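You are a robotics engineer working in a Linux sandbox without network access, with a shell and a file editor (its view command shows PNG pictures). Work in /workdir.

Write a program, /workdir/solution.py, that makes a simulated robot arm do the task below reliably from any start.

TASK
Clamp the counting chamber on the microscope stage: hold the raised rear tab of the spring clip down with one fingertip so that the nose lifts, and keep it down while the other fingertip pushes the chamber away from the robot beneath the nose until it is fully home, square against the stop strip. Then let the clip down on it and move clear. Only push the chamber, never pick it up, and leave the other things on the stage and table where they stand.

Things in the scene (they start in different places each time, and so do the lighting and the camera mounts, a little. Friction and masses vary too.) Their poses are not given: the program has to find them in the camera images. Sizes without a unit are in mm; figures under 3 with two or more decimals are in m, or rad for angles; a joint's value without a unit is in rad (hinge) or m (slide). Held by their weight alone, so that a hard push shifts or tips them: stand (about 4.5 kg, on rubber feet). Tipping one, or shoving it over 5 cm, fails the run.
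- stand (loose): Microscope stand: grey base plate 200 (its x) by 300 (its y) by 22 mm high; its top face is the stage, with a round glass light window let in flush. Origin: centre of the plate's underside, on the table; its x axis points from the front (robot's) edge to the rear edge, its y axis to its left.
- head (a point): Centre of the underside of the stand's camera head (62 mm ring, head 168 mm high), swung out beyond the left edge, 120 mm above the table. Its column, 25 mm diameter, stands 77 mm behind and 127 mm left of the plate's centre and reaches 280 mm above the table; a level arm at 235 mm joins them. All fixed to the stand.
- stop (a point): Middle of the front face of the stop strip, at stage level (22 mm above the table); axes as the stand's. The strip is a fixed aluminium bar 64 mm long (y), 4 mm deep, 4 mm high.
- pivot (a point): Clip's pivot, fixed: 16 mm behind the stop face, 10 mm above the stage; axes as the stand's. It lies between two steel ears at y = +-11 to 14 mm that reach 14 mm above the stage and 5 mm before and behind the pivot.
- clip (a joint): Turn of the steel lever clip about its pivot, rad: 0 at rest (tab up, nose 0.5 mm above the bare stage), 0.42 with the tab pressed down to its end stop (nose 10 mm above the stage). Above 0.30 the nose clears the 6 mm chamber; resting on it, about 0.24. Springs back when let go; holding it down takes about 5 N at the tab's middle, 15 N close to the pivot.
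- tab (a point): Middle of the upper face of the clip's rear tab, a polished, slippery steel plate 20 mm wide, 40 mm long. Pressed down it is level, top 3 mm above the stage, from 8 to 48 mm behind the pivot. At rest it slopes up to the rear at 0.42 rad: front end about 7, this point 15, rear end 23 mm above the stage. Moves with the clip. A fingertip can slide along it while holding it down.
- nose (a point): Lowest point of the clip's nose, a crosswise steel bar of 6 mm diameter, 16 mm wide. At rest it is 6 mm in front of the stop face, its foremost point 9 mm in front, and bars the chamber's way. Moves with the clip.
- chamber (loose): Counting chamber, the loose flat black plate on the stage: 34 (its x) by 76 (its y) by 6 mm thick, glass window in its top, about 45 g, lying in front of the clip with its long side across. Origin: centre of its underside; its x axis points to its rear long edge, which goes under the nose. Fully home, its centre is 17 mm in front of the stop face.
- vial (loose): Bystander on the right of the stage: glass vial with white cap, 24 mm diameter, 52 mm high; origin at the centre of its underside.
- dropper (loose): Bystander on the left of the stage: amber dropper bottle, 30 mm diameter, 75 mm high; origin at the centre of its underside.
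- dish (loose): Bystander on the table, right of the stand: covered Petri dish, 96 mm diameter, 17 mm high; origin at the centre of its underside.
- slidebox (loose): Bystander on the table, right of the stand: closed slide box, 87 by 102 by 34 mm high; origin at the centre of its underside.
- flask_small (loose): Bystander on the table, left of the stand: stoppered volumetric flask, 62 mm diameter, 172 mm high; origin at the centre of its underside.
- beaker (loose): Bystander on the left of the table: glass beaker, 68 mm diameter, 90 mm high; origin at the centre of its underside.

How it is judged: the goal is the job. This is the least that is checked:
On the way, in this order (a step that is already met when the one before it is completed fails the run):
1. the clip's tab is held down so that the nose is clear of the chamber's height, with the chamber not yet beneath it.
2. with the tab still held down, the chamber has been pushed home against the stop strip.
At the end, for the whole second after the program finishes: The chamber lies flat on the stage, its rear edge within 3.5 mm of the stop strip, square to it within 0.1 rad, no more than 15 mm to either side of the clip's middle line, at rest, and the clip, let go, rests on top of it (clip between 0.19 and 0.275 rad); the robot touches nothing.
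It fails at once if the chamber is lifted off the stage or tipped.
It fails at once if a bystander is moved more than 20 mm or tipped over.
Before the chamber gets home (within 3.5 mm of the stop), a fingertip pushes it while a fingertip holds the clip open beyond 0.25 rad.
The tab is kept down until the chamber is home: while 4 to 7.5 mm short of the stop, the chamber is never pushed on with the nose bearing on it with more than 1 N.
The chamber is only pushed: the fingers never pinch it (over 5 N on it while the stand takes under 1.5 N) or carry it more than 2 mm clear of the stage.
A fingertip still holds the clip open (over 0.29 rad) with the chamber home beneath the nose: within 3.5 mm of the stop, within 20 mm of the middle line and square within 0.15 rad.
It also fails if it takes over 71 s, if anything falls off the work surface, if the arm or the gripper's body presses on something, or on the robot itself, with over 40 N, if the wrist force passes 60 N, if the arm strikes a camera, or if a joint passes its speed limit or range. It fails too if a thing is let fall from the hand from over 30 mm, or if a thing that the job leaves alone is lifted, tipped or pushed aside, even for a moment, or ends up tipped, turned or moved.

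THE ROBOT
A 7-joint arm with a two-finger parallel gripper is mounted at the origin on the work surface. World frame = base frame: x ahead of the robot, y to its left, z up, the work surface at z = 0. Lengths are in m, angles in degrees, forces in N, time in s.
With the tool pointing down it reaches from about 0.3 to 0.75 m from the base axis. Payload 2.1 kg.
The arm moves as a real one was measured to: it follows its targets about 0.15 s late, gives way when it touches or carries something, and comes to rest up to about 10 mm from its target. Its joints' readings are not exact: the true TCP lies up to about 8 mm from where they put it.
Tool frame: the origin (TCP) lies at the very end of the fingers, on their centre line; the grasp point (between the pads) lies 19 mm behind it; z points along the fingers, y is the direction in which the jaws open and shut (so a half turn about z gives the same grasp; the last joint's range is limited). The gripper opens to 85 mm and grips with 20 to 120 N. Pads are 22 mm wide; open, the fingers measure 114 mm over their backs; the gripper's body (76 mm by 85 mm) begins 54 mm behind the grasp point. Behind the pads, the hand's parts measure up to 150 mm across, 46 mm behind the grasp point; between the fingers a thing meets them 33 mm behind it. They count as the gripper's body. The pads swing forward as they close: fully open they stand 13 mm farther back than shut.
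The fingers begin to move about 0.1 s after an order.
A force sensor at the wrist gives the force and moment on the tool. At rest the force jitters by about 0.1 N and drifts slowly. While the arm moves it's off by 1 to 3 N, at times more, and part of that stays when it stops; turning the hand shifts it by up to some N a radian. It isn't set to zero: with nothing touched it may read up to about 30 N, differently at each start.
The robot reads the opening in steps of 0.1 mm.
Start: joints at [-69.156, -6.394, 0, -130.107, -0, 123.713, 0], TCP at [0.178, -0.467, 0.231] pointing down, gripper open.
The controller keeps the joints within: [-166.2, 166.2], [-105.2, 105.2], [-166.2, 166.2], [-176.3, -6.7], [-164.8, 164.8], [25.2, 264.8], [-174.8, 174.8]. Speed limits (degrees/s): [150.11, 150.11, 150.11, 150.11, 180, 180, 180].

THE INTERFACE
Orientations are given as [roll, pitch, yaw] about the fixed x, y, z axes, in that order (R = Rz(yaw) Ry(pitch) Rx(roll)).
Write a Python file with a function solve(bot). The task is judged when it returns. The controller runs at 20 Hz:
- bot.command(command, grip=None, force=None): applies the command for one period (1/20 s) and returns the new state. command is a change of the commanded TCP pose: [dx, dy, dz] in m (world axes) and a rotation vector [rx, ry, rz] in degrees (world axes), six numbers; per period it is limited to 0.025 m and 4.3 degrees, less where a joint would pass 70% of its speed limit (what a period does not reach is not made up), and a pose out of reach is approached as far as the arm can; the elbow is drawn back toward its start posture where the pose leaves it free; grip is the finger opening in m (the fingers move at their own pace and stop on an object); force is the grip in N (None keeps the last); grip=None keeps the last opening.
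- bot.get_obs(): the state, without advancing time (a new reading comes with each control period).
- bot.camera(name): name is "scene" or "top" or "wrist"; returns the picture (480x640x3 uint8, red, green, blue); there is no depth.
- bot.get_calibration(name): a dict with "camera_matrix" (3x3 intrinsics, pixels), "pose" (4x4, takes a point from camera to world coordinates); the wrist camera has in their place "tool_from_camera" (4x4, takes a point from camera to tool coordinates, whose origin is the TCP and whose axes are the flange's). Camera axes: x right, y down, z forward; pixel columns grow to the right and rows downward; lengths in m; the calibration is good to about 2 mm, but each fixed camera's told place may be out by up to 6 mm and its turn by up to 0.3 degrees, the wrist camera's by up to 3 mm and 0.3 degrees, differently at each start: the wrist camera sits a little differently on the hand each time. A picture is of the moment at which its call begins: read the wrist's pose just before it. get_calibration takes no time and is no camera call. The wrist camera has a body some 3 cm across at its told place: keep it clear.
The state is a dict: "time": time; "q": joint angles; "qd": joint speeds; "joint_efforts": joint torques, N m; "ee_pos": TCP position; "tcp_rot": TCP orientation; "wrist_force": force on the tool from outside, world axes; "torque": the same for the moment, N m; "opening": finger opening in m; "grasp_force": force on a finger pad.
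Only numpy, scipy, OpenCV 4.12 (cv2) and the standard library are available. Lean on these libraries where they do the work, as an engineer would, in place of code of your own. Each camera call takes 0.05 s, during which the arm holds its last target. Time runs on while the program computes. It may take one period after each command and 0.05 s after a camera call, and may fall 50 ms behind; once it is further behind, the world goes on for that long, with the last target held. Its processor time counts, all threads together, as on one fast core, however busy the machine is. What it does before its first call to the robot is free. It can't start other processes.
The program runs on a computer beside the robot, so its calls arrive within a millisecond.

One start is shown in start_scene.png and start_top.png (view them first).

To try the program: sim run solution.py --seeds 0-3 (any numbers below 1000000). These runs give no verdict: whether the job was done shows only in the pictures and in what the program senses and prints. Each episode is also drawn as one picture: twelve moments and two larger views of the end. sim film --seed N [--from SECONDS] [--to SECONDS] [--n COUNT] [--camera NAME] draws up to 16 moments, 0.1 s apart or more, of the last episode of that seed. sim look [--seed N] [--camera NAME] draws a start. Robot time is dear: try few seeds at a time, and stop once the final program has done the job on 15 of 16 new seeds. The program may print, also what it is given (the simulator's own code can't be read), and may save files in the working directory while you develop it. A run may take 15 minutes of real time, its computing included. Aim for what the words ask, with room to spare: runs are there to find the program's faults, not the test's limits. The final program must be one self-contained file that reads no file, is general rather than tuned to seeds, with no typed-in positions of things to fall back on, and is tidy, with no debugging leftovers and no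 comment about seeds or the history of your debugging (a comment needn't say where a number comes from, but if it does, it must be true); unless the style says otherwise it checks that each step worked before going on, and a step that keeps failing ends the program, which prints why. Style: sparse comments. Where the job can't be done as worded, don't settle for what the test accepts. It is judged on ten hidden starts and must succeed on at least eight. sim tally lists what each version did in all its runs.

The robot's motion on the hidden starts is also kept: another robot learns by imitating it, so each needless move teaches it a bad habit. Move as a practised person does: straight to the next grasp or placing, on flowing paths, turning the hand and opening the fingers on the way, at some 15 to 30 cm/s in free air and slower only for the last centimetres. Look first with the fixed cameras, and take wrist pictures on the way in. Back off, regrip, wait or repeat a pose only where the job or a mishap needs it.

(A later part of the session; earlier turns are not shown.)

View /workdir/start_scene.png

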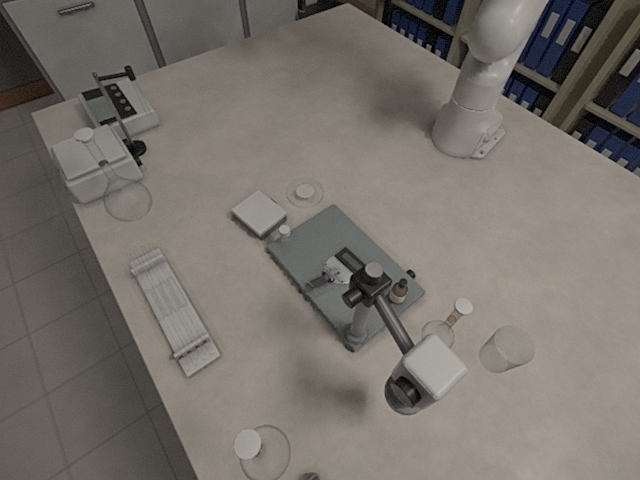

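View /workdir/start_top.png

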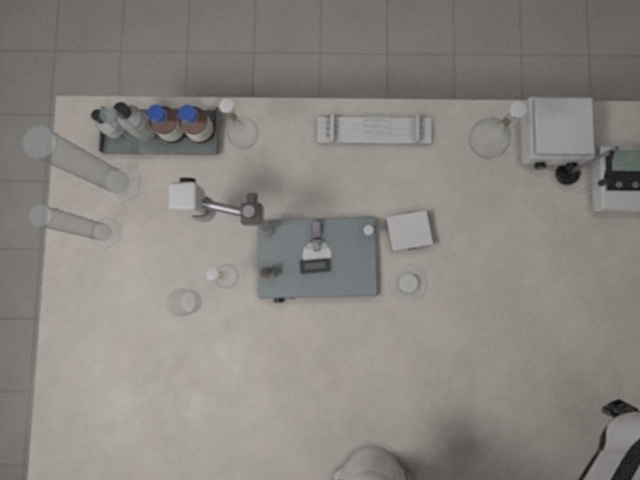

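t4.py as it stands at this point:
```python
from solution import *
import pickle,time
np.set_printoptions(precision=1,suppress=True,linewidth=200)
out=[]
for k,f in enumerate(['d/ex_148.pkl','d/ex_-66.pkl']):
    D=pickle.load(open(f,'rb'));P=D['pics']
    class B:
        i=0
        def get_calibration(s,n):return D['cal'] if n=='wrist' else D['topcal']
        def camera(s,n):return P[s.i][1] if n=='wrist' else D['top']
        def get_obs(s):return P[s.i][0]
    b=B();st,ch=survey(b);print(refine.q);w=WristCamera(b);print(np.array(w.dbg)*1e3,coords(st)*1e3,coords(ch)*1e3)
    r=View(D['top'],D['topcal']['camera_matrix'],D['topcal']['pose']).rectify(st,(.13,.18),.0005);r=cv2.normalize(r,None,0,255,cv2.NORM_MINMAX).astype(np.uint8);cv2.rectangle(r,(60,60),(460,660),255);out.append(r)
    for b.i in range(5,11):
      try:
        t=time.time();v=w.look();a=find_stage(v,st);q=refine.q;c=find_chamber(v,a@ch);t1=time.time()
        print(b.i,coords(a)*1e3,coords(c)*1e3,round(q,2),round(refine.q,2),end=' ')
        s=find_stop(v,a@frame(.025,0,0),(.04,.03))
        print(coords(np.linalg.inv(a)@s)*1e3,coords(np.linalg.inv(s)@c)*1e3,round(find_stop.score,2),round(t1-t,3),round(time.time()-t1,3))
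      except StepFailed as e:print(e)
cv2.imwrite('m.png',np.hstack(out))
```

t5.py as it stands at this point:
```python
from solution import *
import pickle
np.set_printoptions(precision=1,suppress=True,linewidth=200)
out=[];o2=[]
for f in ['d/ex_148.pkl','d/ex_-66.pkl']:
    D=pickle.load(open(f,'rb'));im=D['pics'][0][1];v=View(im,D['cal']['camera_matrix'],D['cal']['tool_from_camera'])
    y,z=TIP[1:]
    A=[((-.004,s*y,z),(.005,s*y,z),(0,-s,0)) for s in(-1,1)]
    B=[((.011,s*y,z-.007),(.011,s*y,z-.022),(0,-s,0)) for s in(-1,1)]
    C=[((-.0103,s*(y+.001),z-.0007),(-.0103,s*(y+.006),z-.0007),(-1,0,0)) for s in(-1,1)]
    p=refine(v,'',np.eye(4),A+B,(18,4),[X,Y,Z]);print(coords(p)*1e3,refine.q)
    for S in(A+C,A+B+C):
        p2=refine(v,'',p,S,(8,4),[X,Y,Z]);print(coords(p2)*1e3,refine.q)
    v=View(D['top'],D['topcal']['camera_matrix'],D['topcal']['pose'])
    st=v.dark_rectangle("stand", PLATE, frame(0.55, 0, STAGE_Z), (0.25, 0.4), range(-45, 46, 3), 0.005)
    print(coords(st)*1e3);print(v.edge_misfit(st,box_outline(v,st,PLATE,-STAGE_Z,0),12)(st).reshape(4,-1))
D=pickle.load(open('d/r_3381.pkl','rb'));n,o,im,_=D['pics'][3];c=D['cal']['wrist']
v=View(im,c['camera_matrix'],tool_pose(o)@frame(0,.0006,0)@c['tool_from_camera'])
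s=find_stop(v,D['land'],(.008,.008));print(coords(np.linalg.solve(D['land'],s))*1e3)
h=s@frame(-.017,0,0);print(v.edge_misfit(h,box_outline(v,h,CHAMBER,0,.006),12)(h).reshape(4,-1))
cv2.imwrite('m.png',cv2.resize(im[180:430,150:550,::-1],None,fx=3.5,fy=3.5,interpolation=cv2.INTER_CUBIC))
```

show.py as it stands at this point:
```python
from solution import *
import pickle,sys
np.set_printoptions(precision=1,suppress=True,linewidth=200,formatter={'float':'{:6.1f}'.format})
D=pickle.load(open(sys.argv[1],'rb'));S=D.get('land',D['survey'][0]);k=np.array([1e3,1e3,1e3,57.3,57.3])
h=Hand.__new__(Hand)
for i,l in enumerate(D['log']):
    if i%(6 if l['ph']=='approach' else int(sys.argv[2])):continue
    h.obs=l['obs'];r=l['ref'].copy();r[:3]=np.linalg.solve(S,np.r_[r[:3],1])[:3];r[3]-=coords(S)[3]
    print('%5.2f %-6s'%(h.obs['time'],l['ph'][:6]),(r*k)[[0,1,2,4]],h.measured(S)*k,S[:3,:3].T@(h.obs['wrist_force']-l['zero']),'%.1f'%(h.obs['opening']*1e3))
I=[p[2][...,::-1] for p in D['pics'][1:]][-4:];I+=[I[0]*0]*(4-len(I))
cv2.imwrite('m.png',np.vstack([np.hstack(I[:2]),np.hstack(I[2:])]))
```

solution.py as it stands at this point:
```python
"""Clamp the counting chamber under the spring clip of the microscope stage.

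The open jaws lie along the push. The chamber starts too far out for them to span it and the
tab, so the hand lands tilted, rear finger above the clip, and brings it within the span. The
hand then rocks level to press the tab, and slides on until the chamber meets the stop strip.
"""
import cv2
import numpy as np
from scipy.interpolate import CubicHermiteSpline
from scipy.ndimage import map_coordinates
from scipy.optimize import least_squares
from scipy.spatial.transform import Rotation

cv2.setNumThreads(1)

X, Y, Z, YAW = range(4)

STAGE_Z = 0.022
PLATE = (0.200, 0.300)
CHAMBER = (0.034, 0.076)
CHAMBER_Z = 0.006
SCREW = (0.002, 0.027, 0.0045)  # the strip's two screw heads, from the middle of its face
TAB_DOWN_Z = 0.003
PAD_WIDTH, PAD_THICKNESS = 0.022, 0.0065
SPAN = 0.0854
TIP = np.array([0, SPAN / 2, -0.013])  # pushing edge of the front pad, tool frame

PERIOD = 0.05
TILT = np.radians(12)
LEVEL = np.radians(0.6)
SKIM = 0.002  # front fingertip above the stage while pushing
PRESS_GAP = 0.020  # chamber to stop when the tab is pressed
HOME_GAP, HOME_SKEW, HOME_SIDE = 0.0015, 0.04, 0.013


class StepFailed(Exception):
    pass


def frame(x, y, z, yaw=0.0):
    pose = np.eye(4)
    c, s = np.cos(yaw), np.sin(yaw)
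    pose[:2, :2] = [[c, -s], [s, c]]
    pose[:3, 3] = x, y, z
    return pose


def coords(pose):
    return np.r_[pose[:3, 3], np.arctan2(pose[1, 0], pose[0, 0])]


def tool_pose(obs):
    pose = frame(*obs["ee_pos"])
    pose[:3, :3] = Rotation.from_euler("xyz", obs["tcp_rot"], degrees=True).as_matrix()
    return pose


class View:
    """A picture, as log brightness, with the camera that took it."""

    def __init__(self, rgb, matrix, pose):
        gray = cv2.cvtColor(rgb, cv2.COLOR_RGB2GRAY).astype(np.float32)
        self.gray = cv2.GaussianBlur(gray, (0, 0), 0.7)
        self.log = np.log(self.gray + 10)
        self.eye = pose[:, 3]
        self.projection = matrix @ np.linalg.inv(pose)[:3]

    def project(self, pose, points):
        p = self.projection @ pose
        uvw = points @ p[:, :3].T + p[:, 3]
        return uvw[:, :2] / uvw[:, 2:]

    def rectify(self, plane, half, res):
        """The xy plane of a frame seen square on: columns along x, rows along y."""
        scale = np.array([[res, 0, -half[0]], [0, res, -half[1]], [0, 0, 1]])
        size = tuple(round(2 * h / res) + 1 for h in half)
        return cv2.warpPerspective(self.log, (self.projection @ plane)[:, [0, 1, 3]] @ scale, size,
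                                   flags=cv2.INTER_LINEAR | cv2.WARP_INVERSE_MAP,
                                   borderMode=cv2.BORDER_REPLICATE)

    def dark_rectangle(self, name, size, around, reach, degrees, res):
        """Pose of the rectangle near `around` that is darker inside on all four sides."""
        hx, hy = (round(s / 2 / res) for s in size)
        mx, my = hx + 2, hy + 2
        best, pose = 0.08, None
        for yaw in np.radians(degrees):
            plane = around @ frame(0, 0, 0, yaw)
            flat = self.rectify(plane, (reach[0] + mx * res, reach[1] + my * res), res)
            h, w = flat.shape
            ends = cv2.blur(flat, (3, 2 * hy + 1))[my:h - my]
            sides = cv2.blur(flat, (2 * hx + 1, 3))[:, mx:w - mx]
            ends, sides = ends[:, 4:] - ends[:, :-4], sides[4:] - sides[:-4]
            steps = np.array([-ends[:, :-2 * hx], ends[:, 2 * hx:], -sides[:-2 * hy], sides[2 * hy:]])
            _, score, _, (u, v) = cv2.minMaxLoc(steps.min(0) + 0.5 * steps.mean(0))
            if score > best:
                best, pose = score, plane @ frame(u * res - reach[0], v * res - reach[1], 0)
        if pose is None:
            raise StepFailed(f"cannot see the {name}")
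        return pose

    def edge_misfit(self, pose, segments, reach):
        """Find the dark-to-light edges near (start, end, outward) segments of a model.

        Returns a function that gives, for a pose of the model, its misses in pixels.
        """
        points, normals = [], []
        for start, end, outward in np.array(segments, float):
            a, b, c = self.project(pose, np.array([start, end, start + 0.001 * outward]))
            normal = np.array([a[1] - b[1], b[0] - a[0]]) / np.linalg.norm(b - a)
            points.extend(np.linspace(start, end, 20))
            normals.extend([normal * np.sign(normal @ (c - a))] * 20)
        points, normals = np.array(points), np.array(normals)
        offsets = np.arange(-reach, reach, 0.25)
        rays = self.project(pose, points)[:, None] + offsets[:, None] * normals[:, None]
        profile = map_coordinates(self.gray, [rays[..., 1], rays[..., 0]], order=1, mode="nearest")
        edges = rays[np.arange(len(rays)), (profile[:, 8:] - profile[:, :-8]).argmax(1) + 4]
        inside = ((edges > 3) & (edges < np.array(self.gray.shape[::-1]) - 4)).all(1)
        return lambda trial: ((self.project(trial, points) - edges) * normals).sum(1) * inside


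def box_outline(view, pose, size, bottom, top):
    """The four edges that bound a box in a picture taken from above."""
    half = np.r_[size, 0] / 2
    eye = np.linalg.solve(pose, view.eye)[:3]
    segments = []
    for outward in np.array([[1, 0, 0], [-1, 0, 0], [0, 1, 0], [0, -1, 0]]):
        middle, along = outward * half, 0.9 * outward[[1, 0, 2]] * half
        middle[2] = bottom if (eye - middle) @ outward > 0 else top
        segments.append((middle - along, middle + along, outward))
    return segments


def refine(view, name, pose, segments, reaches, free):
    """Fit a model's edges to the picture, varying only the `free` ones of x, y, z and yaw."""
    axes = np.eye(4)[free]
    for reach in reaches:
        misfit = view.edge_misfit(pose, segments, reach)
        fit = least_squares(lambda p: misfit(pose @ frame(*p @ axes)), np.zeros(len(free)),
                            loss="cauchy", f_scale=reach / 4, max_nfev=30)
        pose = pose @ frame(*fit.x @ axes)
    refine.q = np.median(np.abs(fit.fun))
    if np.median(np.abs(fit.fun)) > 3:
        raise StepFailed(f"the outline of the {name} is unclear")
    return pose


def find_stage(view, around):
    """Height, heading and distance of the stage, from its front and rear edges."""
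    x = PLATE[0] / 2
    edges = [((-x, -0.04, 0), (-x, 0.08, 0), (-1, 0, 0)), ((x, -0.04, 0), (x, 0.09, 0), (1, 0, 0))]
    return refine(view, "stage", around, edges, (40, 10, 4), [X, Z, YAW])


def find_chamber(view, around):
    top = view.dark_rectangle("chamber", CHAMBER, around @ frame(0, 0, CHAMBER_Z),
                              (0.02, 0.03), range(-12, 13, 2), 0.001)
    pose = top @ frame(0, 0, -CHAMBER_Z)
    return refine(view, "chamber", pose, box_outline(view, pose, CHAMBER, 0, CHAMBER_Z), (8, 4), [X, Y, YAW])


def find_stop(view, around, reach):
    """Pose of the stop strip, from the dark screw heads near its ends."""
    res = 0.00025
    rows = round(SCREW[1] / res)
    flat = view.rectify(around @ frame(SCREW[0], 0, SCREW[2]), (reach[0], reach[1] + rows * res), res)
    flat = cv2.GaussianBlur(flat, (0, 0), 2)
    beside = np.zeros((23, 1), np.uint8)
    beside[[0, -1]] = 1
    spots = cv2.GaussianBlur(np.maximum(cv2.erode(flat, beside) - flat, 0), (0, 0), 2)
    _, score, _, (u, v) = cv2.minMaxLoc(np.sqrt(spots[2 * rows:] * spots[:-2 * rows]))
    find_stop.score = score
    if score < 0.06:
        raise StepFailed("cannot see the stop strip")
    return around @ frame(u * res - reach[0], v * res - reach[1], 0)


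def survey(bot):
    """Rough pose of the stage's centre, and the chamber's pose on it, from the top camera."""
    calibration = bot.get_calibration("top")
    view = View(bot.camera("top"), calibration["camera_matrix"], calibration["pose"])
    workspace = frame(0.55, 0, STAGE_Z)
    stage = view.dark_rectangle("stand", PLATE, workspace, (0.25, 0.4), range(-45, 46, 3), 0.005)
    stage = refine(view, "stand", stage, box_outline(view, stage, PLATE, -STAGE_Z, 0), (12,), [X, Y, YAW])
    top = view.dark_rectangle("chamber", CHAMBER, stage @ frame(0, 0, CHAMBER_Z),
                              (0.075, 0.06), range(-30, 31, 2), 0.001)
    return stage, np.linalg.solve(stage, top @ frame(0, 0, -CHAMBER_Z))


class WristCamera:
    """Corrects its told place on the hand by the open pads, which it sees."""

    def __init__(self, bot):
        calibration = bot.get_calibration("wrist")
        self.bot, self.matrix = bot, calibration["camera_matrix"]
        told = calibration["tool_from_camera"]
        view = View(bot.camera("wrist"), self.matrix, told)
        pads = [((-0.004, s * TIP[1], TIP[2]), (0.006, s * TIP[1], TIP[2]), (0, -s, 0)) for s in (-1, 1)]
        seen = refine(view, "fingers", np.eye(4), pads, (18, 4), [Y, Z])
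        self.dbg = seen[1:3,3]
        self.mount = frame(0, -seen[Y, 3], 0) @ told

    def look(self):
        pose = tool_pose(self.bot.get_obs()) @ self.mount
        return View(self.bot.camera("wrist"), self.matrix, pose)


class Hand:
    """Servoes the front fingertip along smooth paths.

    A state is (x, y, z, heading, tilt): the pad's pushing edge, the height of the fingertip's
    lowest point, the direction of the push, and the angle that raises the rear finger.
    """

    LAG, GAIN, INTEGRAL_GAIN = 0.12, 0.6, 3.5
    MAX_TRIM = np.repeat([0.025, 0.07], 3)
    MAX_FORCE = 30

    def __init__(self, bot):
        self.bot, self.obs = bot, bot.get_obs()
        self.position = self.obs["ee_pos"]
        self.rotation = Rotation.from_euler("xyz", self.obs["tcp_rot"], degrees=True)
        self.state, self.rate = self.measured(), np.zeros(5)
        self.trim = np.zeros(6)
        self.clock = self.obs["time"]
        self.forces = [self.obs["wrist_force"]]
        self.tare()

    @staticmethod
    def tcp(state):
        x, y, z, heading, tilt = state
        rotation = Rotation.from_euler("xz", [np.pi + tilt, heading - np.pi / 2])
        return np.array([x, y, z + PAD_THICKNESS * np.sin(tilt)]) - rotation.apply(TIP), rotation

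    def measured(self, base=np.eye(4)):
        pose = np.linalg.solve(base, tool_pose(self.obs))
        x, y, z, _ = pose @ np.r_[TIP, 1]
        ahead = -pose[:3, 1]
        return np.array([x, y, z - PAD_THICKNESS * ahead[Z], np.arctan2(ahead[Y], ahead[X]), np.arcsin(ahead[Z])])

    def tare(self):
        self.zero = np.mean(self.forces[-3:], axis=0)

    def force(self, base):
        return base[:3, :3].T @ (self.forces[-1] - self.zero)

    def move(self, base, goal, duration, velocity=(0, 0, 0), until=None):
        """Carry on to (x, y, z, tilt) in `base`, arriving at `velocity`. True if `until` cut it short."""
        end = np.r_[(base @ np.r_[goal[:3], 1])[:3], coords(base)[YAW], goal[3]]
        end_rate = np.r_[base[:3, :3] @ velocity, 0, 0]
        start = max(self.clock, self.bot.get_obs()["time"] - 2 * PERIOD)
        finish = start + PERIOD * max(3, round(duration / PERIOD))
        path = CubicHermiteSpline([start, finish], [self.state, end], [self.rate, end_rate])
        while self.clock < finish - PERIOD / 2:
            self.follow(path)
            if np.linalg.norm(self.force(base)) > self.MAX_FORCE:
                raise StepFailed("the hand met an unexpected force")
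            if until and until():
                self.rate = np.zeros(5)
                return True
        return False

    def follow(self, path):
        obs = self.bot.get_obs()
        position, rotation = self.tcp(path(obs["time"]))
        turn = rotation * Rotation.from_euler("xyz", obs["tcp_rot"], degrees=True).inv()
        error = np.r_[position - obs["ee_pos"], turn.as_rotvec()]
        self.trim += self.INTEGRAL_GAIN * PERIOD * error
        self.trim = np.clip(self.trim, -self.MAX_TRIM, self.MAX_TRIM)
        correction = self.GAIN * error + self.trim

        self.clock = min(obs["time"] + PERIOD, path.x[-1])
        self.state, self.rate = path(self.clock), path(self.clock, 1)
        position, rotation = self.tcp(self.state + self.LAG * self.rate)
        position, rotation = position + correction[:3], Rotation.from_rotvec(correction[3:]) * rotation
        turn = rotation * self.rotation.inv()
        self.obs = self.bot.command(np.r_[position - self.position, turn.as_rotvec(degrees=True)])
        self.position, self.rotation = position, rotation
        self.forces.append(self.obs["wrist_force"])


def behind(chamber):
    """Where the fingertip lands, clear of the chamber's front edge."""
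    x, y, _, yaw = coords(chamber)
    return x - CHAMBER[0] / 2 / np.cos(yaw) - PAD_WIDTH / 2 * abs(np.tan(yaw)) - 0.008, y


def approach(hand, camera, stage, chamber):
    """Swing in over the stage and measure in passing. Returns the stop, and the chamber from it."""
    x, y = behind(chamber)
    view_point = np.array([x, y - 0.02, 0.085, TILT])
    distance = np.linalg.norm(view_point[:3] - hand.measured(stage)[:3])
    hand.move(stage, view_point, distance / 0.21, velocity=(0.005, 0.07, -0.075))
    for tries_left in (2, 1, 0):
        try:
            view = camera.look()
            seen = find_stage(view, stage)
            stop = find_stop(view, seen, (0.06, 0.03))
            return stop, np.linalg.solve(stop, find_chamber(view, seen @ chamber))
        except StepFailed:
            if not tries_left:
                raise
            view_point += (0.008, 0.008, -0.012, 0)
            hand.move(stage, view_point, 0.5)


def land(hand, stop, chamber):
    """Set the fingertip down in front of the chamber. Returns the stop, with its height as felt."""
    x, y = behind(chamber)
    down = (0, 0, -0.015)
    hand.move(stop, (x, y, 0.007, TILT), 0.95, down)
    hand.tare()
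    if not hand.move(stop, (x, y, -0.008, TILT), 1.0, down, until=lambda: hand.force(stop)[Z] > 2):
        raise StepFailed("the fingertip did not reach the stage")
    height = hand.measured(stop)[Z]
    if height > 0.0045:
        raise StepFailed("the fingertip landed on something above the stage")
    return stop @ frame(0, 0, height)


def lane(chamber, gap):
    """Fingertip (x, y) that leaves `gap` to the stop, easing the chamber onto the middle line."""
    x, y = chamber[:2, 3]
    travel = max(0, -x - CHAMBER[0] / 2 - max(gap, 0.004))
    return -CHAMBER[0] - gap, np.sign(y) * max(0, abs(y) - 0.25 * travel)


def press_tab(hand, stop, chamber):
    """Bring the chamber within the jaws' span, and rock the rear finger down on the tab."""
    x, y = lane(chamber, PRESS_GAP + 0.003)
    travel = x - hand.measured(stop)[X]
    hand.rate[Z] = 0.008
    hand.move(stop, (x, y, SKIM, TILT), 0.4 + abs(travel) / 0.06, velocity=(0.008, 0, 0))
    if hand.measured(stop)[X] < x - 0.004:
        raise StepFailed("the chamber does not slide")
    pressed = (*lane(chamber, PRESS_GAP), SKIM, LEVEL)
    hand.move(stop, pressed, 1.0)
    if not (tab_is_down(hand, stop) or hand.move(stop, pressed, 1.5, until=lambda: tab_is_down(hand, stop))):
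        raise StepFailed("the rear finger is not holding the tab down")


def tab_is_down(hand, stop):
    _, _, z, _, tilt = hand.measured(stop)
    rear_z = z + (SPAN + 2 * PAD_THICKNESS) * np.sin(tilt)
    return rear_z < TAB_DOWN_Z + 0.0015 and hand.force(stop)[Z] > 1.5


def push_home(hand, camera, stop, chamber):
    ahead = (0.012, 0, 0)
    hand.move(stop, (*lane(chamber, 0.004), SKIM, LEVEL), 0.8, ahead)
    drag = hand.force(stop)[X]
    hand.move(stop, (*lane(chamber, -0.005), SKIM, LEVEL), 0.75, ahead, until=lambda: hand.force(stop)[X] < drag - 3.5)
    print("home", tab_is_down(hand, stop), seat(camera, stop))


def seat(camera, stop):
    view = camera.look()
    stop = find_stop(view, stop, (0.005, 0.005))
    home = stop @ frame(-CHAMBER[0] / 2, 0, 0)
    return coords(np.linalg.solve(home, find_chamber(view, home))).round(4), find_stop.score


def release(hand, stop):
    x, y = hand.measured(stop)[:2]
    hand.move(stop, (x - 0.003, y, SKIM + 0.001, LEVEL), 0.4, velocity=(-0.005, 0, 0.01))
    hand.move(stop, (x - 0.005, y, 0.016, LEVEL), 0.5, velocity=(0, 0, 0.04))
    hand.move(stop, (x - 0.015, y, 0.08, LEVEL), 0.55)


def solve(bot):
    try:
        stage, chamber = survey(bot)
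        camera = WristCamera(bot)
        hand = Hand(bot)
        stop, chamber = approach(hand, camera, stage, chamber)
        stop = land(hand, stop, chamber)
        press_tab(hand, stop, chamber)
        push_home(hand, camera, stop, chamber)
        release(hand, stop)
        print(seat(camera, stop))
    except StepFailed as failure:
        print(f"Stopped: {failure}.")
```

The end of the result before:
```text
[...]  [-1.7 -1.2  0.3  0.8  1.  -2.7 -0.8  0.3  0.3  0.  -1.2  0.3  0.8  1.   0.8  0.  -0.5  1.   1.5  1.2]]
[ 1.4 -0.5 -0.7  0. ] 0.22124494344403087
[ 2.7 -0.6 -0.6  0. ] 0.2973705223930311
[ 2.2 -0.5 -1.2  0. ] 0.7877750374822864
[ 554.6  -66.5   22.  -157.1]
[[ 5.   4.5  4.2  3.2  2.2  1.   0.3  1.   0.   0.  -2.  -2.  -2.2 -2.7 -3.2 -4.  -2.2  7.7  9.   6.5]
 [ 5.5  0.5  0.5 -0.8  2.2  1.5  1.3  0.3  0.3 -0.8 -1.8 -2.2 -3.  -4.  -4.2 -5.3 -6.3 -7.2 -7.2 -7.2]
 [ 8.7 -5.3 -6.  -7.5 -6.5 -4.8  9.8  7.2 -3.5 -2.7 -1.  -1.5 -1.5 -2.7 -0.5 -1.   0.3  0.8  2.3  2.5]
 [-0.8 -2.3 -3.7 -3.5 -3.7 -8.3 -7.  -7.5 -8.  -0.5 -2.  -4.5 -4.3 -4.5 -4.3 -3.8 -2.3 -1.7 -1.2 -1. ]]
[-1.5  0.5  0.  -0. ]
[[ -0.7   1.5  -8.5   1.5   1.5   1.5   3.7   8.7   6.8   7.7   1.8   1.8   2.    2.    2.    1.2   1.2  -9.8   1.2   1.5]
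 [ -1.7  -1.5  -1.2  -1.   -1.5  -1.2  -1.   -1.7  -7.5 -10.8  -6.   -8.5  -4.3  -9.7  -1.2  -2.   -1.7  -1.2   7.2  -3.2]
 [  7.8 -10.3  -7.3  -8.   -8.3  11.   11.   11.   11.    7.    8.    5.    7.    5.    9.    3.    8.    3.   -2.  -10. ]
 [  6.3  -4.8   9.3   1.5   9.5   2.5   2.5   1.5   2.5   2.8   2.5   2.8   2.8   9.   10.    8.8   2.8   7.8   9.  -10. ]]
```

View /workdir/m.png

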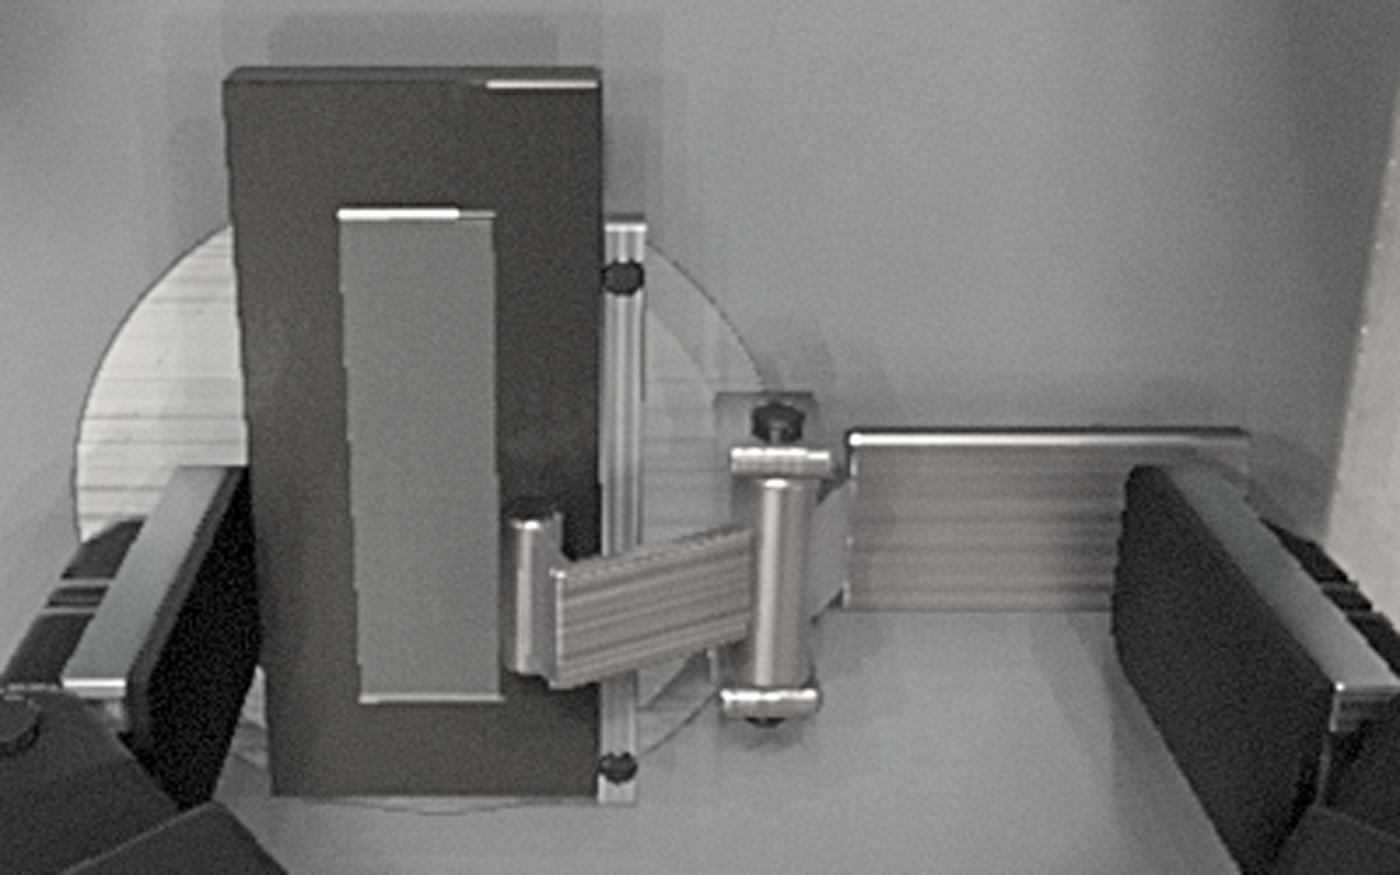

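```bash
cd /workdir; python3 - <<'E'
s=open('solution.py').read()
def rep(a,b):
    global s
    assert a in s,a
    s=s.replace(a,b)
rep("steps.min(0) + 0.5 * steps.mean(0)","np.sqrt(np.maximum(steps, 0)).mean(0) ** 2")
rep("(12,), [X, Y, YAW]","(10, 5), [X, Y, YAW]")
a=s.index('        pads = [');b=s.index('    def look')
s=s[:a]+'''        _, y, z = TIP
        tips = [((-0.004, s * y, z), (0.005, s * y, z), (0, -s, 0)) for s in (-1, 1)]
        sides = [((0.0103, s * y, z - 0.007), (0.0103, s * y, z - 0.022), (0, -s, 0)) for s in (-1, 1)]
        seen = refine(view, "fingers", np.eye(4), tips + sides, (20, 8, 4), [X, Y, Z])
        self.dbg = seen[:3,3]
        self.mount = np.linalg.solve(seen, told)

'''+s[b:]
rep("LAG, GAIN, INTEGRAL_GAIN = 0.12, 0.6, 3.5","LAG, GAIN = 0.125, 2.5\n    STIFFNESS = 1500")
rep("self.INTEGRAL_GAIN","self.GAIN")
rep("        correction = self.GAIN * error + self.trim\n","")
rep("correction[","self.trim[")
rep("        self.trim += ","""        if self.press_limit:
            error[Z] = max(error[Z], (self.force()[Z] - self.press_limit) / self.STIFFNESS)
        self.trim += """)
rep("        self.clock = self.obs","        self.press_limit = None\n        self.clock = self.obs")
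rep("def force(self, base):","def force(self, base=np.eye(4)):")
rep("    def move(self","""    def relax(self, base):
        \"\"\"Start afresh from where the hand is, dropping the effort built up along the push and downward.\"\"\"
        side = base[:3, Y]
        self.trim[:3] = side * (side @ self.trim[:3])
        self.trim[3:] -= side * (side @ self.trim[3:])
        self.state[:3] = self.measured()[:3]
        self.rate = np.zeros(5)

    def move(self""")
a=s.index('def behind');b=s.index('def approach')
s=s[:a]+'''def front_edge(chamber):
    return (chamber @ [-CHAMBER[0] / 2, 0, 0, 1])[:2]


def landing_spot(chamber):
    x, y = front_edge(chamber)
    return x - PAD_WIDTH / 2 * abs(np.tan(coords(chamber)[YAW])) - 0.008, y


'''+s[b:]
rep("behind(chamber)","landing_spot(chamber)")
rep("""    x, y = chamber[:2, 3]
    travel = max(0, -x - CHAMBER[0] / 2 - max(gap, 0.004))""","""    x, y = front_edge(chamber)
    travel = max(0, -x - CHAMBER[0] - max(gap, 0.004))""")
rep("    hand.rate[Z] = 0.008\n","    hand.relax(stop)\n    hand.press_limit = PRESS_FORCE\n")
rep("PRESS_GAP = ","PRESS_FORCE = 8.5\nPRESS_GAP = ")
rep("""    hand.move(stop, (x - 0.003, y, SKIM + 0.001, LEVEL), 0.4, velocity=(-0.005, 0, 0.01))
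    hand.move(stop, (x - 0.005, y, 0.016, LEVEL), 0.5, velocity=(0, 0, 0.04))
    hand.move(stop, (x - 0.015, y, 0.08, LEVEL), 0.55)""","""    hand.relax(stop)
    hand.move(stop, (x - 0.005, y, z + 0.002, LEVEL), 0.3, velocity=(-0.018, 0, 0.013))
    hand.move(stop, (x - 0.012, y, 0.016, LEVEL), 0.45, velocity=(-0.015, 0, 0.045))
    hand.move(stop, (x - 0.022, y, 0.08, LEVEL), 0.65)""")
rep("x, y = hand.measured(stop)[:2]","x, y, z = hand.measured(stop)[:3]")
rep("        hand = Hand(bot)","        print('cam',(camera.dbg*1e3).round(1))\n        hand = Hand(bot)")
open('solution.py','w').write(s)
E
python3 t4.py | cut -c1-170 | grep -v '^[5789]'; cat >> t5.py <<'E'
print(coords(np.linalg.solve(h,find_chamber(v,h)))*1e3)
E
python3 t5.py | tail -1
cat solution.py wrap.txt > dev.py; sim run dev.py --seeds 5 | tee out; python3 show.py $(grep -o 'd/r_.*pkl' out) 1
```

View /workdir/m.png

```text
1.056311305512442
[ 1.   1.9 -1.3] [563.4 151.8  22.  317.8] [-31.    0.1   0.  -34.9]
6 [568.9 153.6  23.2 304.4] [544.8 133.6  23.2 273.5] 0.38 0.4 [ 25. -11.   0.  -0.] [-54.   -0.9   0.  -30.9] 0.38 0.015 0.002
10 [569.1 153.7  23.9 303.2] [544.5 134.8  23.9 274. ] 0.32 0.31 [25.2 -9.7  0.   0. ] [-54.4  -1.    0.  -29.2] 0.34 0.013 0.002
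1.1964859383962414
[ 2.2 -0.5 -0.7] [ 554.   -63.    22.  -267.9] [ -22.8    3.     0.  -174.5]
6 [ 555.5  -63.4   23.4 -302. ] [ 533.6  -56.6   23.4 -457.4] 0.13 0.22 [24.7 -3.8  0.   0. ] [ -47.6    3.7    0.  -155.4] 0.66 0.013 0.002
10 [ 555.   -63.3   24.1 -303. ] [ 533.4  -55.8   24.1 -458.3] 0.37 0.27 [24.5 -3.   0.   0. ] [ -47.4    3.7    0.  -155.3] 0.66 0.013 0.002
[ -2.6   8.1   0.  -89.6]
seed 5: ran (10.7 s)
  peaks (forces smoothed over 0.04 s; joint_speed as a share of its limit): {'wrist_N': 15.77, 'joint_speed': 0.37}
  printed:
    cam [-2.1 -0.8  0.3]
    home False (array([ 0.0002,  0.0004,  0.    , -0.0024]), 0.7409816980361938)
    (array([-0.0001,  0.001 ,  0.    , -0.0032]), 0.8173450231552124)
    chamber [ -59.6   -1.8    0.  -161.1] stop/top [31.   1.5  2.1 -9.5] touch dz 1.9
    d/r_59011.pkl
seed 5 drawn, picture: /workdir/pics/film_5_5.png
1 run
 0.15 approa [-377.9 -646.5  218.2    0.0] [-378.1 -646.8  218.2   30.3    0.0] [  -0.1   -0.1    0.1] 85.4
 0.45 approa [-369.5 -630.0  216.5    0.4] [-371.7 -638.8  214.4   30.5   -0.1] [  -0.9   -0.8    0.3] 85.4
 0.75 approa [-350.5 -592.3  212.4    1.2] [-348.3 -596.5  210.4   28.7    0.5] [  -0.1   -0.2   -0.3] 85.4
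 1.05 approa [-323.2 -537.7  205.8    2.3] [-323.7 -535.8  208.1   25.2    1.8] [  -1.6   -0.2    0.5] 85.4
 1.35 approa [-290.0 -470.6  197.1    3.8] [-290.6 -468.4  197.2   21.4    3.4] [  -0.5   -0.3   -0.7] 85.4
 1.65 approa [-253.3 -395.4  186.2    5.3] [-253.9 -394.0  186.3   17.3    5.2] [   0.2    1.0   -0.2] 85.4
 1.95 approa [-215.5 -316.5  173.2    6.9] [-219.0 -315.4  176.1   13.2    7.0] [  -0.1   -0.3    0.4] 85.4
 2.25 approa [-179.0 -238.3  158.3    8.5] [-187.1 -238.1  161.9    9.1    9.2] [  -1.2   -0.3    0.4] 85.4
 2.55 approa [-146.2 -165.1  141.5    9.9] [-150.0 -165.1  143.2    5.2   10.6] [   0.6   -0.4    0.1] 85.4
 2.85 approa [-119.4 -101.4  122.9   11.0] [-118.9 -102.2  123.4    2.6   11.0] [   0.4    0.0   -0.1] 85.4
 3.15 approa [-101.0  -51.6  102.7   11.7] [ -99.4  -49.8  102.5    0.6   11.4] [   0.2   -0.7    0.3] 85.4
 3.45 approa [ -93.5  -20.0   81.0   12.0] [ -90.9  -18.5   79.1   -0.2   11.6] [  -0.4   -0.2    0.2] 85.4
 3.55 land   [ -92.9  -13.7   72.8   12.0] [ -90.9  -12.4   71.3   -0.1   11.6] [   0.5    0.0   -0.2] 85.4
 3.60 land   [ -92.5  -11.1   68.2   12.0] [ -91.1  -10.6   67.9   -0.1   11.5] [  -0.4    0.5   -0.1] 85.4
 3.65 land   [ -92.1   -8.9   63.4   12.0] [ -91.1   -9.2   64.5   -0.1   11.6] [  -0.0    0.6   -0.1] 85.4
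 3.70 land   [ -91.7   -6.9   58.5   12.0] [ -91.0   -7.9   60.3   -0.0   11.7] [   0.4    0.6    0.4] 85.4
 3.75 land   [ -91.2   -5.2   53.5   12.0] [ -91.0   -6.6   55.4   -0.0   11.7] [   0.4   -0.3    0.2] 85.4
 3.80 land   [ -90.6   -3.8   48.4   12.0] [ -91.0   -5.3   50.0   -0.0   11.7] [   0.3   -0.2   -0.1] 85.4
 3.85 land   [ -90.1   -2.6   43.4   12.0] [ -90.8   -4.1   44.3    0.0   11.8] [   0.3   -0.5   -0.6] 85.4
 3.90 land   [ -89.6   -1.6   38.4   12.0] [ -90.5   -3.0   38.5    0.0   11.8] [   0.1    0.6   -0.8] 85.4
 3.95 land   [ -89.1   -0.8   33.5   12.0] [ -90.0   -2.0   32.8   -0.0   11.8] [  -0.3    0.2    0.2] 85.4
 4.00 land   [ -88.5   -0.2   28.8   12.0] [ -89.2   -1.3   27.3   -0.0   11.8] [   0.7    0.5   -0.1] 85.4
 4.05 land   [ -88.1    0.2   24.4   12.0] [ -88.4   -0.6   22.1   -0.0   11.8] [   0.8   -0.2    0.4] 85.4
 4.10 land   [ -87.6    0.6   20.3   12.0] [ -87.5   -0.2   17.3   -0.1   11.8] [  -0.3   -0.0   -0.2] 85.4
 4.15 land   [ -87.2    0.8   16.5   12.0] [ -86.6    0.3   13.0   -0.1   11.9] [  -0.2   -0.1   -0.3] 85.4
 4.20 land   [ -86.9    0.9   13.2   12.0] [ -85.7    0.6    9.3   -0.1   11.9] [   0.0   -0.1   -0.0] 85.4
 4.25 land   [ -86.6    1.0   10.3   12.0] [ -84.9    0.8    6.1   -0.1   11.9] [   0.5    0.5    0.0] 85.4
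 4.30 land   [ -86.4    1.0    7.9   12.0] [ -84.2    1.1    3.6   -0.1   12.0] [  -0.2   -0.1    0.1] 85.4
 4.35 land   [ -86.2    1.0    6.2   12.0] [ -83.7    1.1    1.7   -0.1   12.1] [   0.5    0.3    0.1] 85.4
 4.40 land   [ -86.2    1.0    5.1   12.0] [ -83.1    1.1    0.5    0.0   12.1] [   0.5    0.1   -0.2] 85.4
 4.45 land   [ -86.2    1.0    4.4   12.0] [ -83.0    1.2    0.0    0.1   12.2] [  -3.9   -0.7    6.3] 85.4
 4.50 press_ [ -82.8    1.1    0.0   12.0] [ -83.0    1.3    0.0    0.2   12.2] [  -4.4   -1.8    6.0] 85.4
 4.55 press_ [ -82.1    1.1    0.1   12.0] [ -83.0    1.3    0.0    0.3   12.3] [  -4.2   -2.7    6.7] 85.4
 4.60 press_ [ -81.0    1.1    0.2   12.0] [ -83.0    1.4    0.0    0.1   12.2] [  -3.5   -3.2    6.4] 85.4
 4.65 press_ [ -79.6    1.0    0.3   12.0] [ -83.0    1.4    0.1   -0.1   12.1] [  -3.5   -2.9    5.0] 85.4
 4.70 press_ [ -78.0    0.9    0.4   12.0] [ -82.8    1.3    0.2   -0.2   12.0] [  -2.5   -1.4    2.1] 85.4
 4.75 press_ [ -76.1    0.8    0.6   12.0] [ -81.8    1.7    0.9   -0.4   12.0] [  -0.8    0.5   -0.2] 85.4
 4.80 press_ [ -74.1    0.7    0.7   12.0] [ -79.6    2.2    2.1   -0.6   12.1] [  -0.9   -0.0   -0.7] 85.4
 4.85 press_ [ -71.9    0.6    0.9   12.0] [ -76.7    2.7    3.3   -0.6   12.3] [  -1.4    0.5   -0.3] 85.4
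 4.90 press_ [ -69.7    0.5    1.1   12.0] [ -73.5    2.8    4.3   -0.7   12.4] [  -0.7    0.6   -0.2] 85.4
 4.95 press_ [ -67.6    0.4    1.3   12.0] [ -70.4    2.4    4.9   -0.7   12.5] [  -0.8    0.3   -0.1] 85.4
 5.00 press_ [ -65.4    0.3    1.4   12.0] [ -67.4    1.9    4.9   -0.7   12.5] [  -0.8    0.1   -0.3] 85.4
 5.05 press_ [ -63.4    0.2    1.6   12.0] [ -64.5    1.4    4.7   -0.7   12.5] [  -0.5    0.4   -0.1] 85.4
 5.10 press_ [ -61.6    0.2    1.7   12.0] [ -61.9    1.0    4.2   -0.6   12.4] [  -0.2    0.7    0.2] 85.4
 5.15 press_ [ -60.0    0.1    1.8   12.0] [ -59.6    0.8    3.6   -0.5   12.3] [   0.3    0.3    0.5] 85.4
 5.20 press_ [ -58.6    0.0    1.9   12.0] [ -57.6    0.8    2.8   -0.4   12.3] [   0.0   -0.2    0.2] 85.4
 5.25 press_ [ -57.6    0.0    2.0   12.0] [ -56.0    0.8    2.1   -0.3   12.2] [  -0.2   -0.0    0.3] 85.4
 5.30 press_ [ -57.0    0.0    2.0   12.0] [ -54.9    1.0    1.4   -0.3   12.1] [   0.2   -0.3   -0.3] 85.4
 5.35 press_ [ -56.6    0.0    2.0   11.9] [ -54.1    1.3    0.9   -0.2   12.1] [   0.0    0.2   -0.2] 85.4
 5.40 press_ [ -56.3    0.0    2.0   11.7] [ -54.0    1.3    0.4   -0.1   12.0] [  -1.1   -0.7    3.8] 85.4
 5.45 press_ [ -56.0    0.0    2.0   11.3] [ -54.0    1.3    0.6   -0.0   11.8] [  -0.1    0.0   -0.2] 85.4
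 5.50 press_ [ -55.7    0.0    2.0   10.8] [ -54.3    1.1    0.9   -0.0   11.5] [  -0.5    0.2   -0.1] 85.4
 5.55 press_ [ -55.4    0.0    2.0   10.2] [ -54.6    0.6    1.1   -0.0   11.0] [  -0.1    0.1   -0.5] 85.4
 5.60 press_ [ -55.2    0.0    2.0    9.5] [ -54.6   -0.3    1.5   -0.0   10.4] [   0.0    0.3   -0.4] 85.4
 5.65 press_ [ -55.0    0.0    2.0    8.8] [ -54.3   -1.6    1.9   -0.0    9.7] [  -0.7   -0.1   -0.2] 85.4
 5.70 press_ [ -54.8    0.0    2.0    8.0] [ -53.9   -2.8    2.2   -0.0    9.0] [   0.1   -0.3    0.1] 85.4
 5.75 press_ [ -54.6    0.0    2.0    7.2] [ -53.6   -3.6    2.5   -0.0    8.2] [  -0.0    0.3    0.2] 85.4
 5.80 press_ [ -54.5    0.0    2.0    6.3] [ -53.4   -3.8    2.7   -0.0    7.3] [  -0.1   -0.5    0.6] 85.4
 5.85 press_ [ -54.4    0.0    2.0    5.4] [ -53.3   -3.7    2.9   -0.1    6.3] [  -1.0   -1.6    3.4] 85.4
 5.90 press_ [ -54.3    0.0    2.0    4.6] [ -53.4   -3.8    3.4   -0.1    5.4] [  -1.5   -1.8    3.4] 85.4
 5.95 press_ [ -54.2    0.0    2.0    3.8] [ -53.4   -3.8    4.0   -0.1    4.4] [  -1.7   -2.0    3.6] 85.4
 6.00 press_ [ -54.1    0.0    2.0    3.1] [ -53.5   -3.8    4.6   -0.1    3.5] [  -1.2   -2.3    3.9] 85.4
 6.05 press_ [ -54.1   -0.0    2.0    2.4] [ -53.6   -3.8    5.0   -0.1    2.7] [  -1.2   -2.5    4.3] 85.4
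 6.10 press_ [ -54.1    0.0    2.0    1.8] [ -53.6   -3.5    5.2   -0.1    1.9] [  -1.7   -2.3    4.7] 85.4
 6.15 press_ [ -54.0    0.0    2.0    1.3] [ -53.7   -3.2    5.1   -0.1    1.2] [  -1.8   -2.3    5.1] 85.4
 6.20 press_ [ -54.0    0.0    2.0    0.9] [ -53.6   -2.8    5.0   -0.1    0.6] [  -2.0   -2.8    5.6] 85.4
 6.25 press_ [ -54.0   -0.0    2.0    0.7] [ -53.4   -2.4    4.7   -0.1    0.2] [  -1.9   -2.6    6.0] 85.4
 6.30 press_ [ -54.0   -0.0    2.0    0.6] [ -53.2   -1.9    4.7   -0.1   -0.1] [  -5.7   -5.1   13.2] 85.4
 6.35 press_ [ -54.0   -0.0    2.0    0.6] [ -53.1   -1.8    5.3   -0.1   -0.3] [  -1.0   -3.0    5.6] 85.4
 6.40 press_ [ -54.0   -0.0    2.0    0.6] [ -53.0   -1.4    5.4   -0.0   -0.3] [   0.1   -2.8    5.2] 85.4
 6.45 press_ [ -54.0   -0.0    2.0    0.6] [ -53.1   -1.2    5.2   -0.0   -0.3] [   0.6   -2.9    5.1] 85.4
 6.50 press_ [ -54.0   -0.0    2.0    0.6] [ -53.1   -1.0    5.2   -0.0   -0.4] [   0.2   -3.5    6.2] 85.4
 6.55 press_ [ -54.0   -0.0    2.0    0.6] [ -53.2   -0.8    5.3   -0.0   -0.4] [   0.8   -3.1    5.9] 85.4
 6.60 press_ [ -54.0   -0.0    2.0    0.6] [ -53.2   -0.6    5.3   -0.0   -0.4] [   1.2   -3.2    6.0] 85.4
 6.65 press_ [ -54.0   -0.0    2.0    0.6] [ -53.3   -0.5    5.3   -0.0   -0.5] [   1.6   -3.2    6.4] 85.4
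 6.70 press_ [ -54.0   -0.0    2.0    0.6] [ -53.4   -0.3    5.3    0.0   -0.5] [   1.4   -3.4    6.8] 85.4
 6.75 press_ [ -54.0   -0.0    2.0    0.6] [ -53.4   -0.1    5.4   -0.0   -0.5] [   1.2   -4.0    6.8] 85.4
 6.80 press_ [ -54.0   -0.0    2.0    0.6] [ -53.4   -0.1    5.4   -0.0   -0.5] [   0.6   -3.9    7.1] 85.4
 6.85 press_ [ -54.0   -0.0    2.0    0.6] [ -53.4   -0.1    5.4   -0.0   -0.5] [   0.4   -3.9    7.3] 85.4
 6.90 press_ [ -54.0   -0.0    2.0    0.6] [ -53.4   -0.0    5.4   -0.1   -0.5] [  -0.3   -4.1    7.9] 85.4
 6.95 press_ [ -54.0    0.0    2.0    0.6] [ -53.4   -0.0    5.3   -0.1   -0.5] [  -1.3   -4.4    9.7] 85.4
 7.00 push_h [ -53.9    0.0    2.0    0.6] [ -53.3    0.1    5.2   -0.1   -0.5] [  -2.6   -5.1   12.2] 85.4
 7.05 push_h [ -53.4    0.0    2.0    0.6] [ -53.3    0.1    5.1   -0.1   -0.5] [  -3.9   -5.6   14.0] 85.4
 7.10 push_h [ -52.8    0.0    2.0    0.6] [ -53.3    0.1    5.1   -0.1   -0.5] [  -4.2   -5.5   13.6] 85.4
 7.15 push_h [ -52.0    0.0    2.0    0.6] [ -53.2    0.1    5.1   -0.1   -0.4] [  -4.9   -5.5   13.7] 85.4
 7.20 push_h [ -50.9    0.0    2.0    0.6] [ -53.0    0.4    5.0   -0.1   -0.4] [  -3.7   -4.3   11.3] 85.4
 7.25 push_h [ -49.8    0.0    2.0    0.6] [ -52.5    0.8    5.0   -0.1   -0.2] [  -2.2   -3.6    8.0] 85.4
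 7.30 push_h [ -48.5    0.0    2.0    0.6] [ -52.1    1.3    5.0   -0.0   -0.1] [  -1.7   -2.7    5.6] 85.4
 7.35 push_h [ -47.2    0.0    2.0    0.6] [ -51.6    1.8    4.9    0.1   -0.0] [  -1.8   -2.2    5.7] 85.4
 7.40 push_h [ -45.8    0.0    2.0    0.6] [ -51.2    2.1    4.7    0.1    0.1] [  -1.9   -2.2    5.7] 85.4
 7.45 push_h [ -44.5    0.0    2.0    0.6] [ -50.8    2.2    4.5    0.2    0.2] [  -2.5   -1.6    5.6] 85.4
 7.50 push_h [ -43.1    0.0    2.0    0.6] [ -50.2    2.4    4.3    0.2    0.3] [  -2.3   -0.9    5.5] 85.4
 7.55 push_h [ -41.9    0.0    2.0    0.6] [ -49.2    2.5    4.3    0.3    0.4] [  -2.9   -0.7    5.4] 85.4
 7.60 push_h [ -40.7    0.0    2.0    0.6] [ -47.8    2.7    4.2    0.3    0.5] [  -2.4   -0.4    4.8] 85.4
 7.65 push_h [ -39.6    0.0    2.0    0.6] [ -46.0    2.7    4.0    0.3    0.6] [  -2.2   -0.1    4.7] 85.4
 7.70 push_h [ -38.7    0.0    2.0    0.6] [ -43.9    2.7    3.7    0.3    0.7] [  -1.9   -0.3    4.6] 85.4
 7.75 push_h [ -38.0    0.0    2.0    0.6] [ -41.7    2.6    3.3    0.3    0.8] [  -2.8    0.2    6.4] 85.4
 7.80 push_h [ -37.4    0.0    2.0    0.6] [ -39.6    2.5    3.2    0.3    1.0] [  -2.2    0.2    6.1] 85.4
 7.85 push_h [ -36.8    0.0    2.0    0.6] [ -37.8    2.4    3.0    0.2    1.1] [  -2.8   -0.3    7.0] 85.4
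 7.90 push_h [ -36.2    0.0    2.0    0.6] [ -36.3    2.3    2.9    0.2    1.1] [  -2.2    0.4    6.5] 85.4
 7.95 push_h [ -35.6    0.0    2.0    0.6] [ -35.8    2.4    2.7    0.2    1.1] [  -8.3   -1.8   12.3] 85.4
 8.05 releas [ -36.7    2.4    3.0    0.6] [ -35.7    2.4    2.8    0.2    1.1] [  -9.1   -1.2   12.1] 85.4
 8.10 releas [ -37.6    2.4    3.3    0.6] [ -35.8    2.5    2.9    0.2    1.1] [  -6.3   -2.4   11.0] 85.4
 8.15 releas [ -38.7    2.4    3.6    0.6] [ -36.0    2.8    3.2    0.2    1.1] [  -1.3   -2.7    3.5] 85.4
 8.20 releas [ -39.8    2.4    4.1    0.6] [ -36.1    3.1    3.2    0.2    1.1] [   0.4   -1.8    2.8] 85.4
 8.25 releas [ -40.8    2.4    4.7    0.6] [ -36.3    3.7    3.2    0.2    1.1] [   0.7   -1.5    2.9] 85.4
 8.30 releas [ -41.7    2.4    5.4    0.6] [ -36.4    4.4    3.4    0.2    1.1] [   0.5   -1.5    3.0] 85.4
 8.35 releas [ -42.5    2.4    6.2    0.6] [ -36.5    5.1    3.8    0.2    1.1] [   0.6   -1.4    2.8] 85.4
 8.40 releas [ -43.3    2.4    7.0    0.6] [ -36.6    5.7    4.3    0.2    1.2] [   1.0   -1.3    2.2] 85.4
 8.45 releas [ -44.1    2.4    8.0    0.6] [ -36.9    6.1    5.0    0.2    1.2] [   1.4   -0.7    2.3] 85.4
 8.50 releas [ -44.8    2.4    9.2    0.6] [ -37.5    6.5    6.0    0.3    1.2] [   1.3   -0.4    2.3] 85.4
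 8.55 releas [ -45.6    2.4   10.5    0.6] [ -38.3    6.7    7.2    0.2    1.1] [   1.5    0.2    2.1] 85.4
 8.60 releas [ -46.3    2.4   12.1    0.6] [ -39.5    6.8    8.7    0.2    1.1] [   1.2    0.6    2.4] 85.4
 8.65 releas [ -47.0    2.4   13.9    0.6] [ -41.1    6.8   10.5    0.2    1.0] [   1.2    0.4    0.2] 85.4
 8.70 releas [ -47.8    2.4   16.0    0.6] [ -43.7    6.4   12.0    0.2    0.7] [   1.2   -0.3   -0.5] 85.4
 8.75 releas [ -48.6    2.4   19.0    0.6] [ -46.2    5.8   13.7    0.2    0.5] [   0.9    0.0   -0.3] 85.4
 8.80 releas [ -49.5    2.4   23.3    0.6] [ -48.1    5.2   15.9    0.2    0.4] [   0.4    0.5   -0.8] 85.4
 8.85 releas [ -50.5    2.4   28.6    0.6] [ -49.4    4.7   19.3    0.1    0.3] [   0.2   -0.1   -1.2] 85.4
 8.90 releas [ -51.5    2.4   34.8    0.6] [ -50.2    4.2   24.5    0.1    0.3] [   0.5    0.1   -1.1] 85.4
 8.95 releas [ -52.5    2.4   41.4    0.6] [ -50.5    3.9   31.7    0.0    0.4] [   0.4    0.5   -0.8] 85.4
 9.00 releas [ -53.5    2.4   48.2    0.6] [ -50.8    3.7   40.6   -0.1    0.5] [   0.0   -0.6   -0.5] 85.4
 9.05 releas [ -54.5    2.4   55.0    0.6] [ -51.4    3.4   50.6   -0.1    0.6] [   0.3   -0.3    0.1] 85.4
 9.10 releas [ -55.4    2.4   61.5    0.6] [ -52.4    3.3   61.1   -0.2    0.6] [  -0.9   -0.5    0.4] 85.4
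 9.15 releas [ -56.2    2.4   67.5    0.6] [ -53.8    3.0   71.2   -0.2    0.7] [   0.5   -0.1    1.3] 85.4
 9.20 releas [ -56.8    2.4   72.5    0.6] [ -55.7    2.7   80.2   -0.3    0.7] [   0.2   -0.5    1.0] 85.4
 9.25 releas [ -57.3    2.4   76.5    0.6] [ -57.8    2.3   87.5   -0.3    0.7] [   0.1   -0.2    1.4] 85.4
 9.30 releas [ -57.7    2.4   79.1    0.6] [ -59.9    1.8   92.7   -0.3    0.6] [   0.1   -0.2    1.5] 85.4
 9.35 releas [ -57.8    2.4   80.0    0.6] [ -61.9    1.4   95.3   -0.3    0.6] [   0.4    0.5    1.6] 85.4
```

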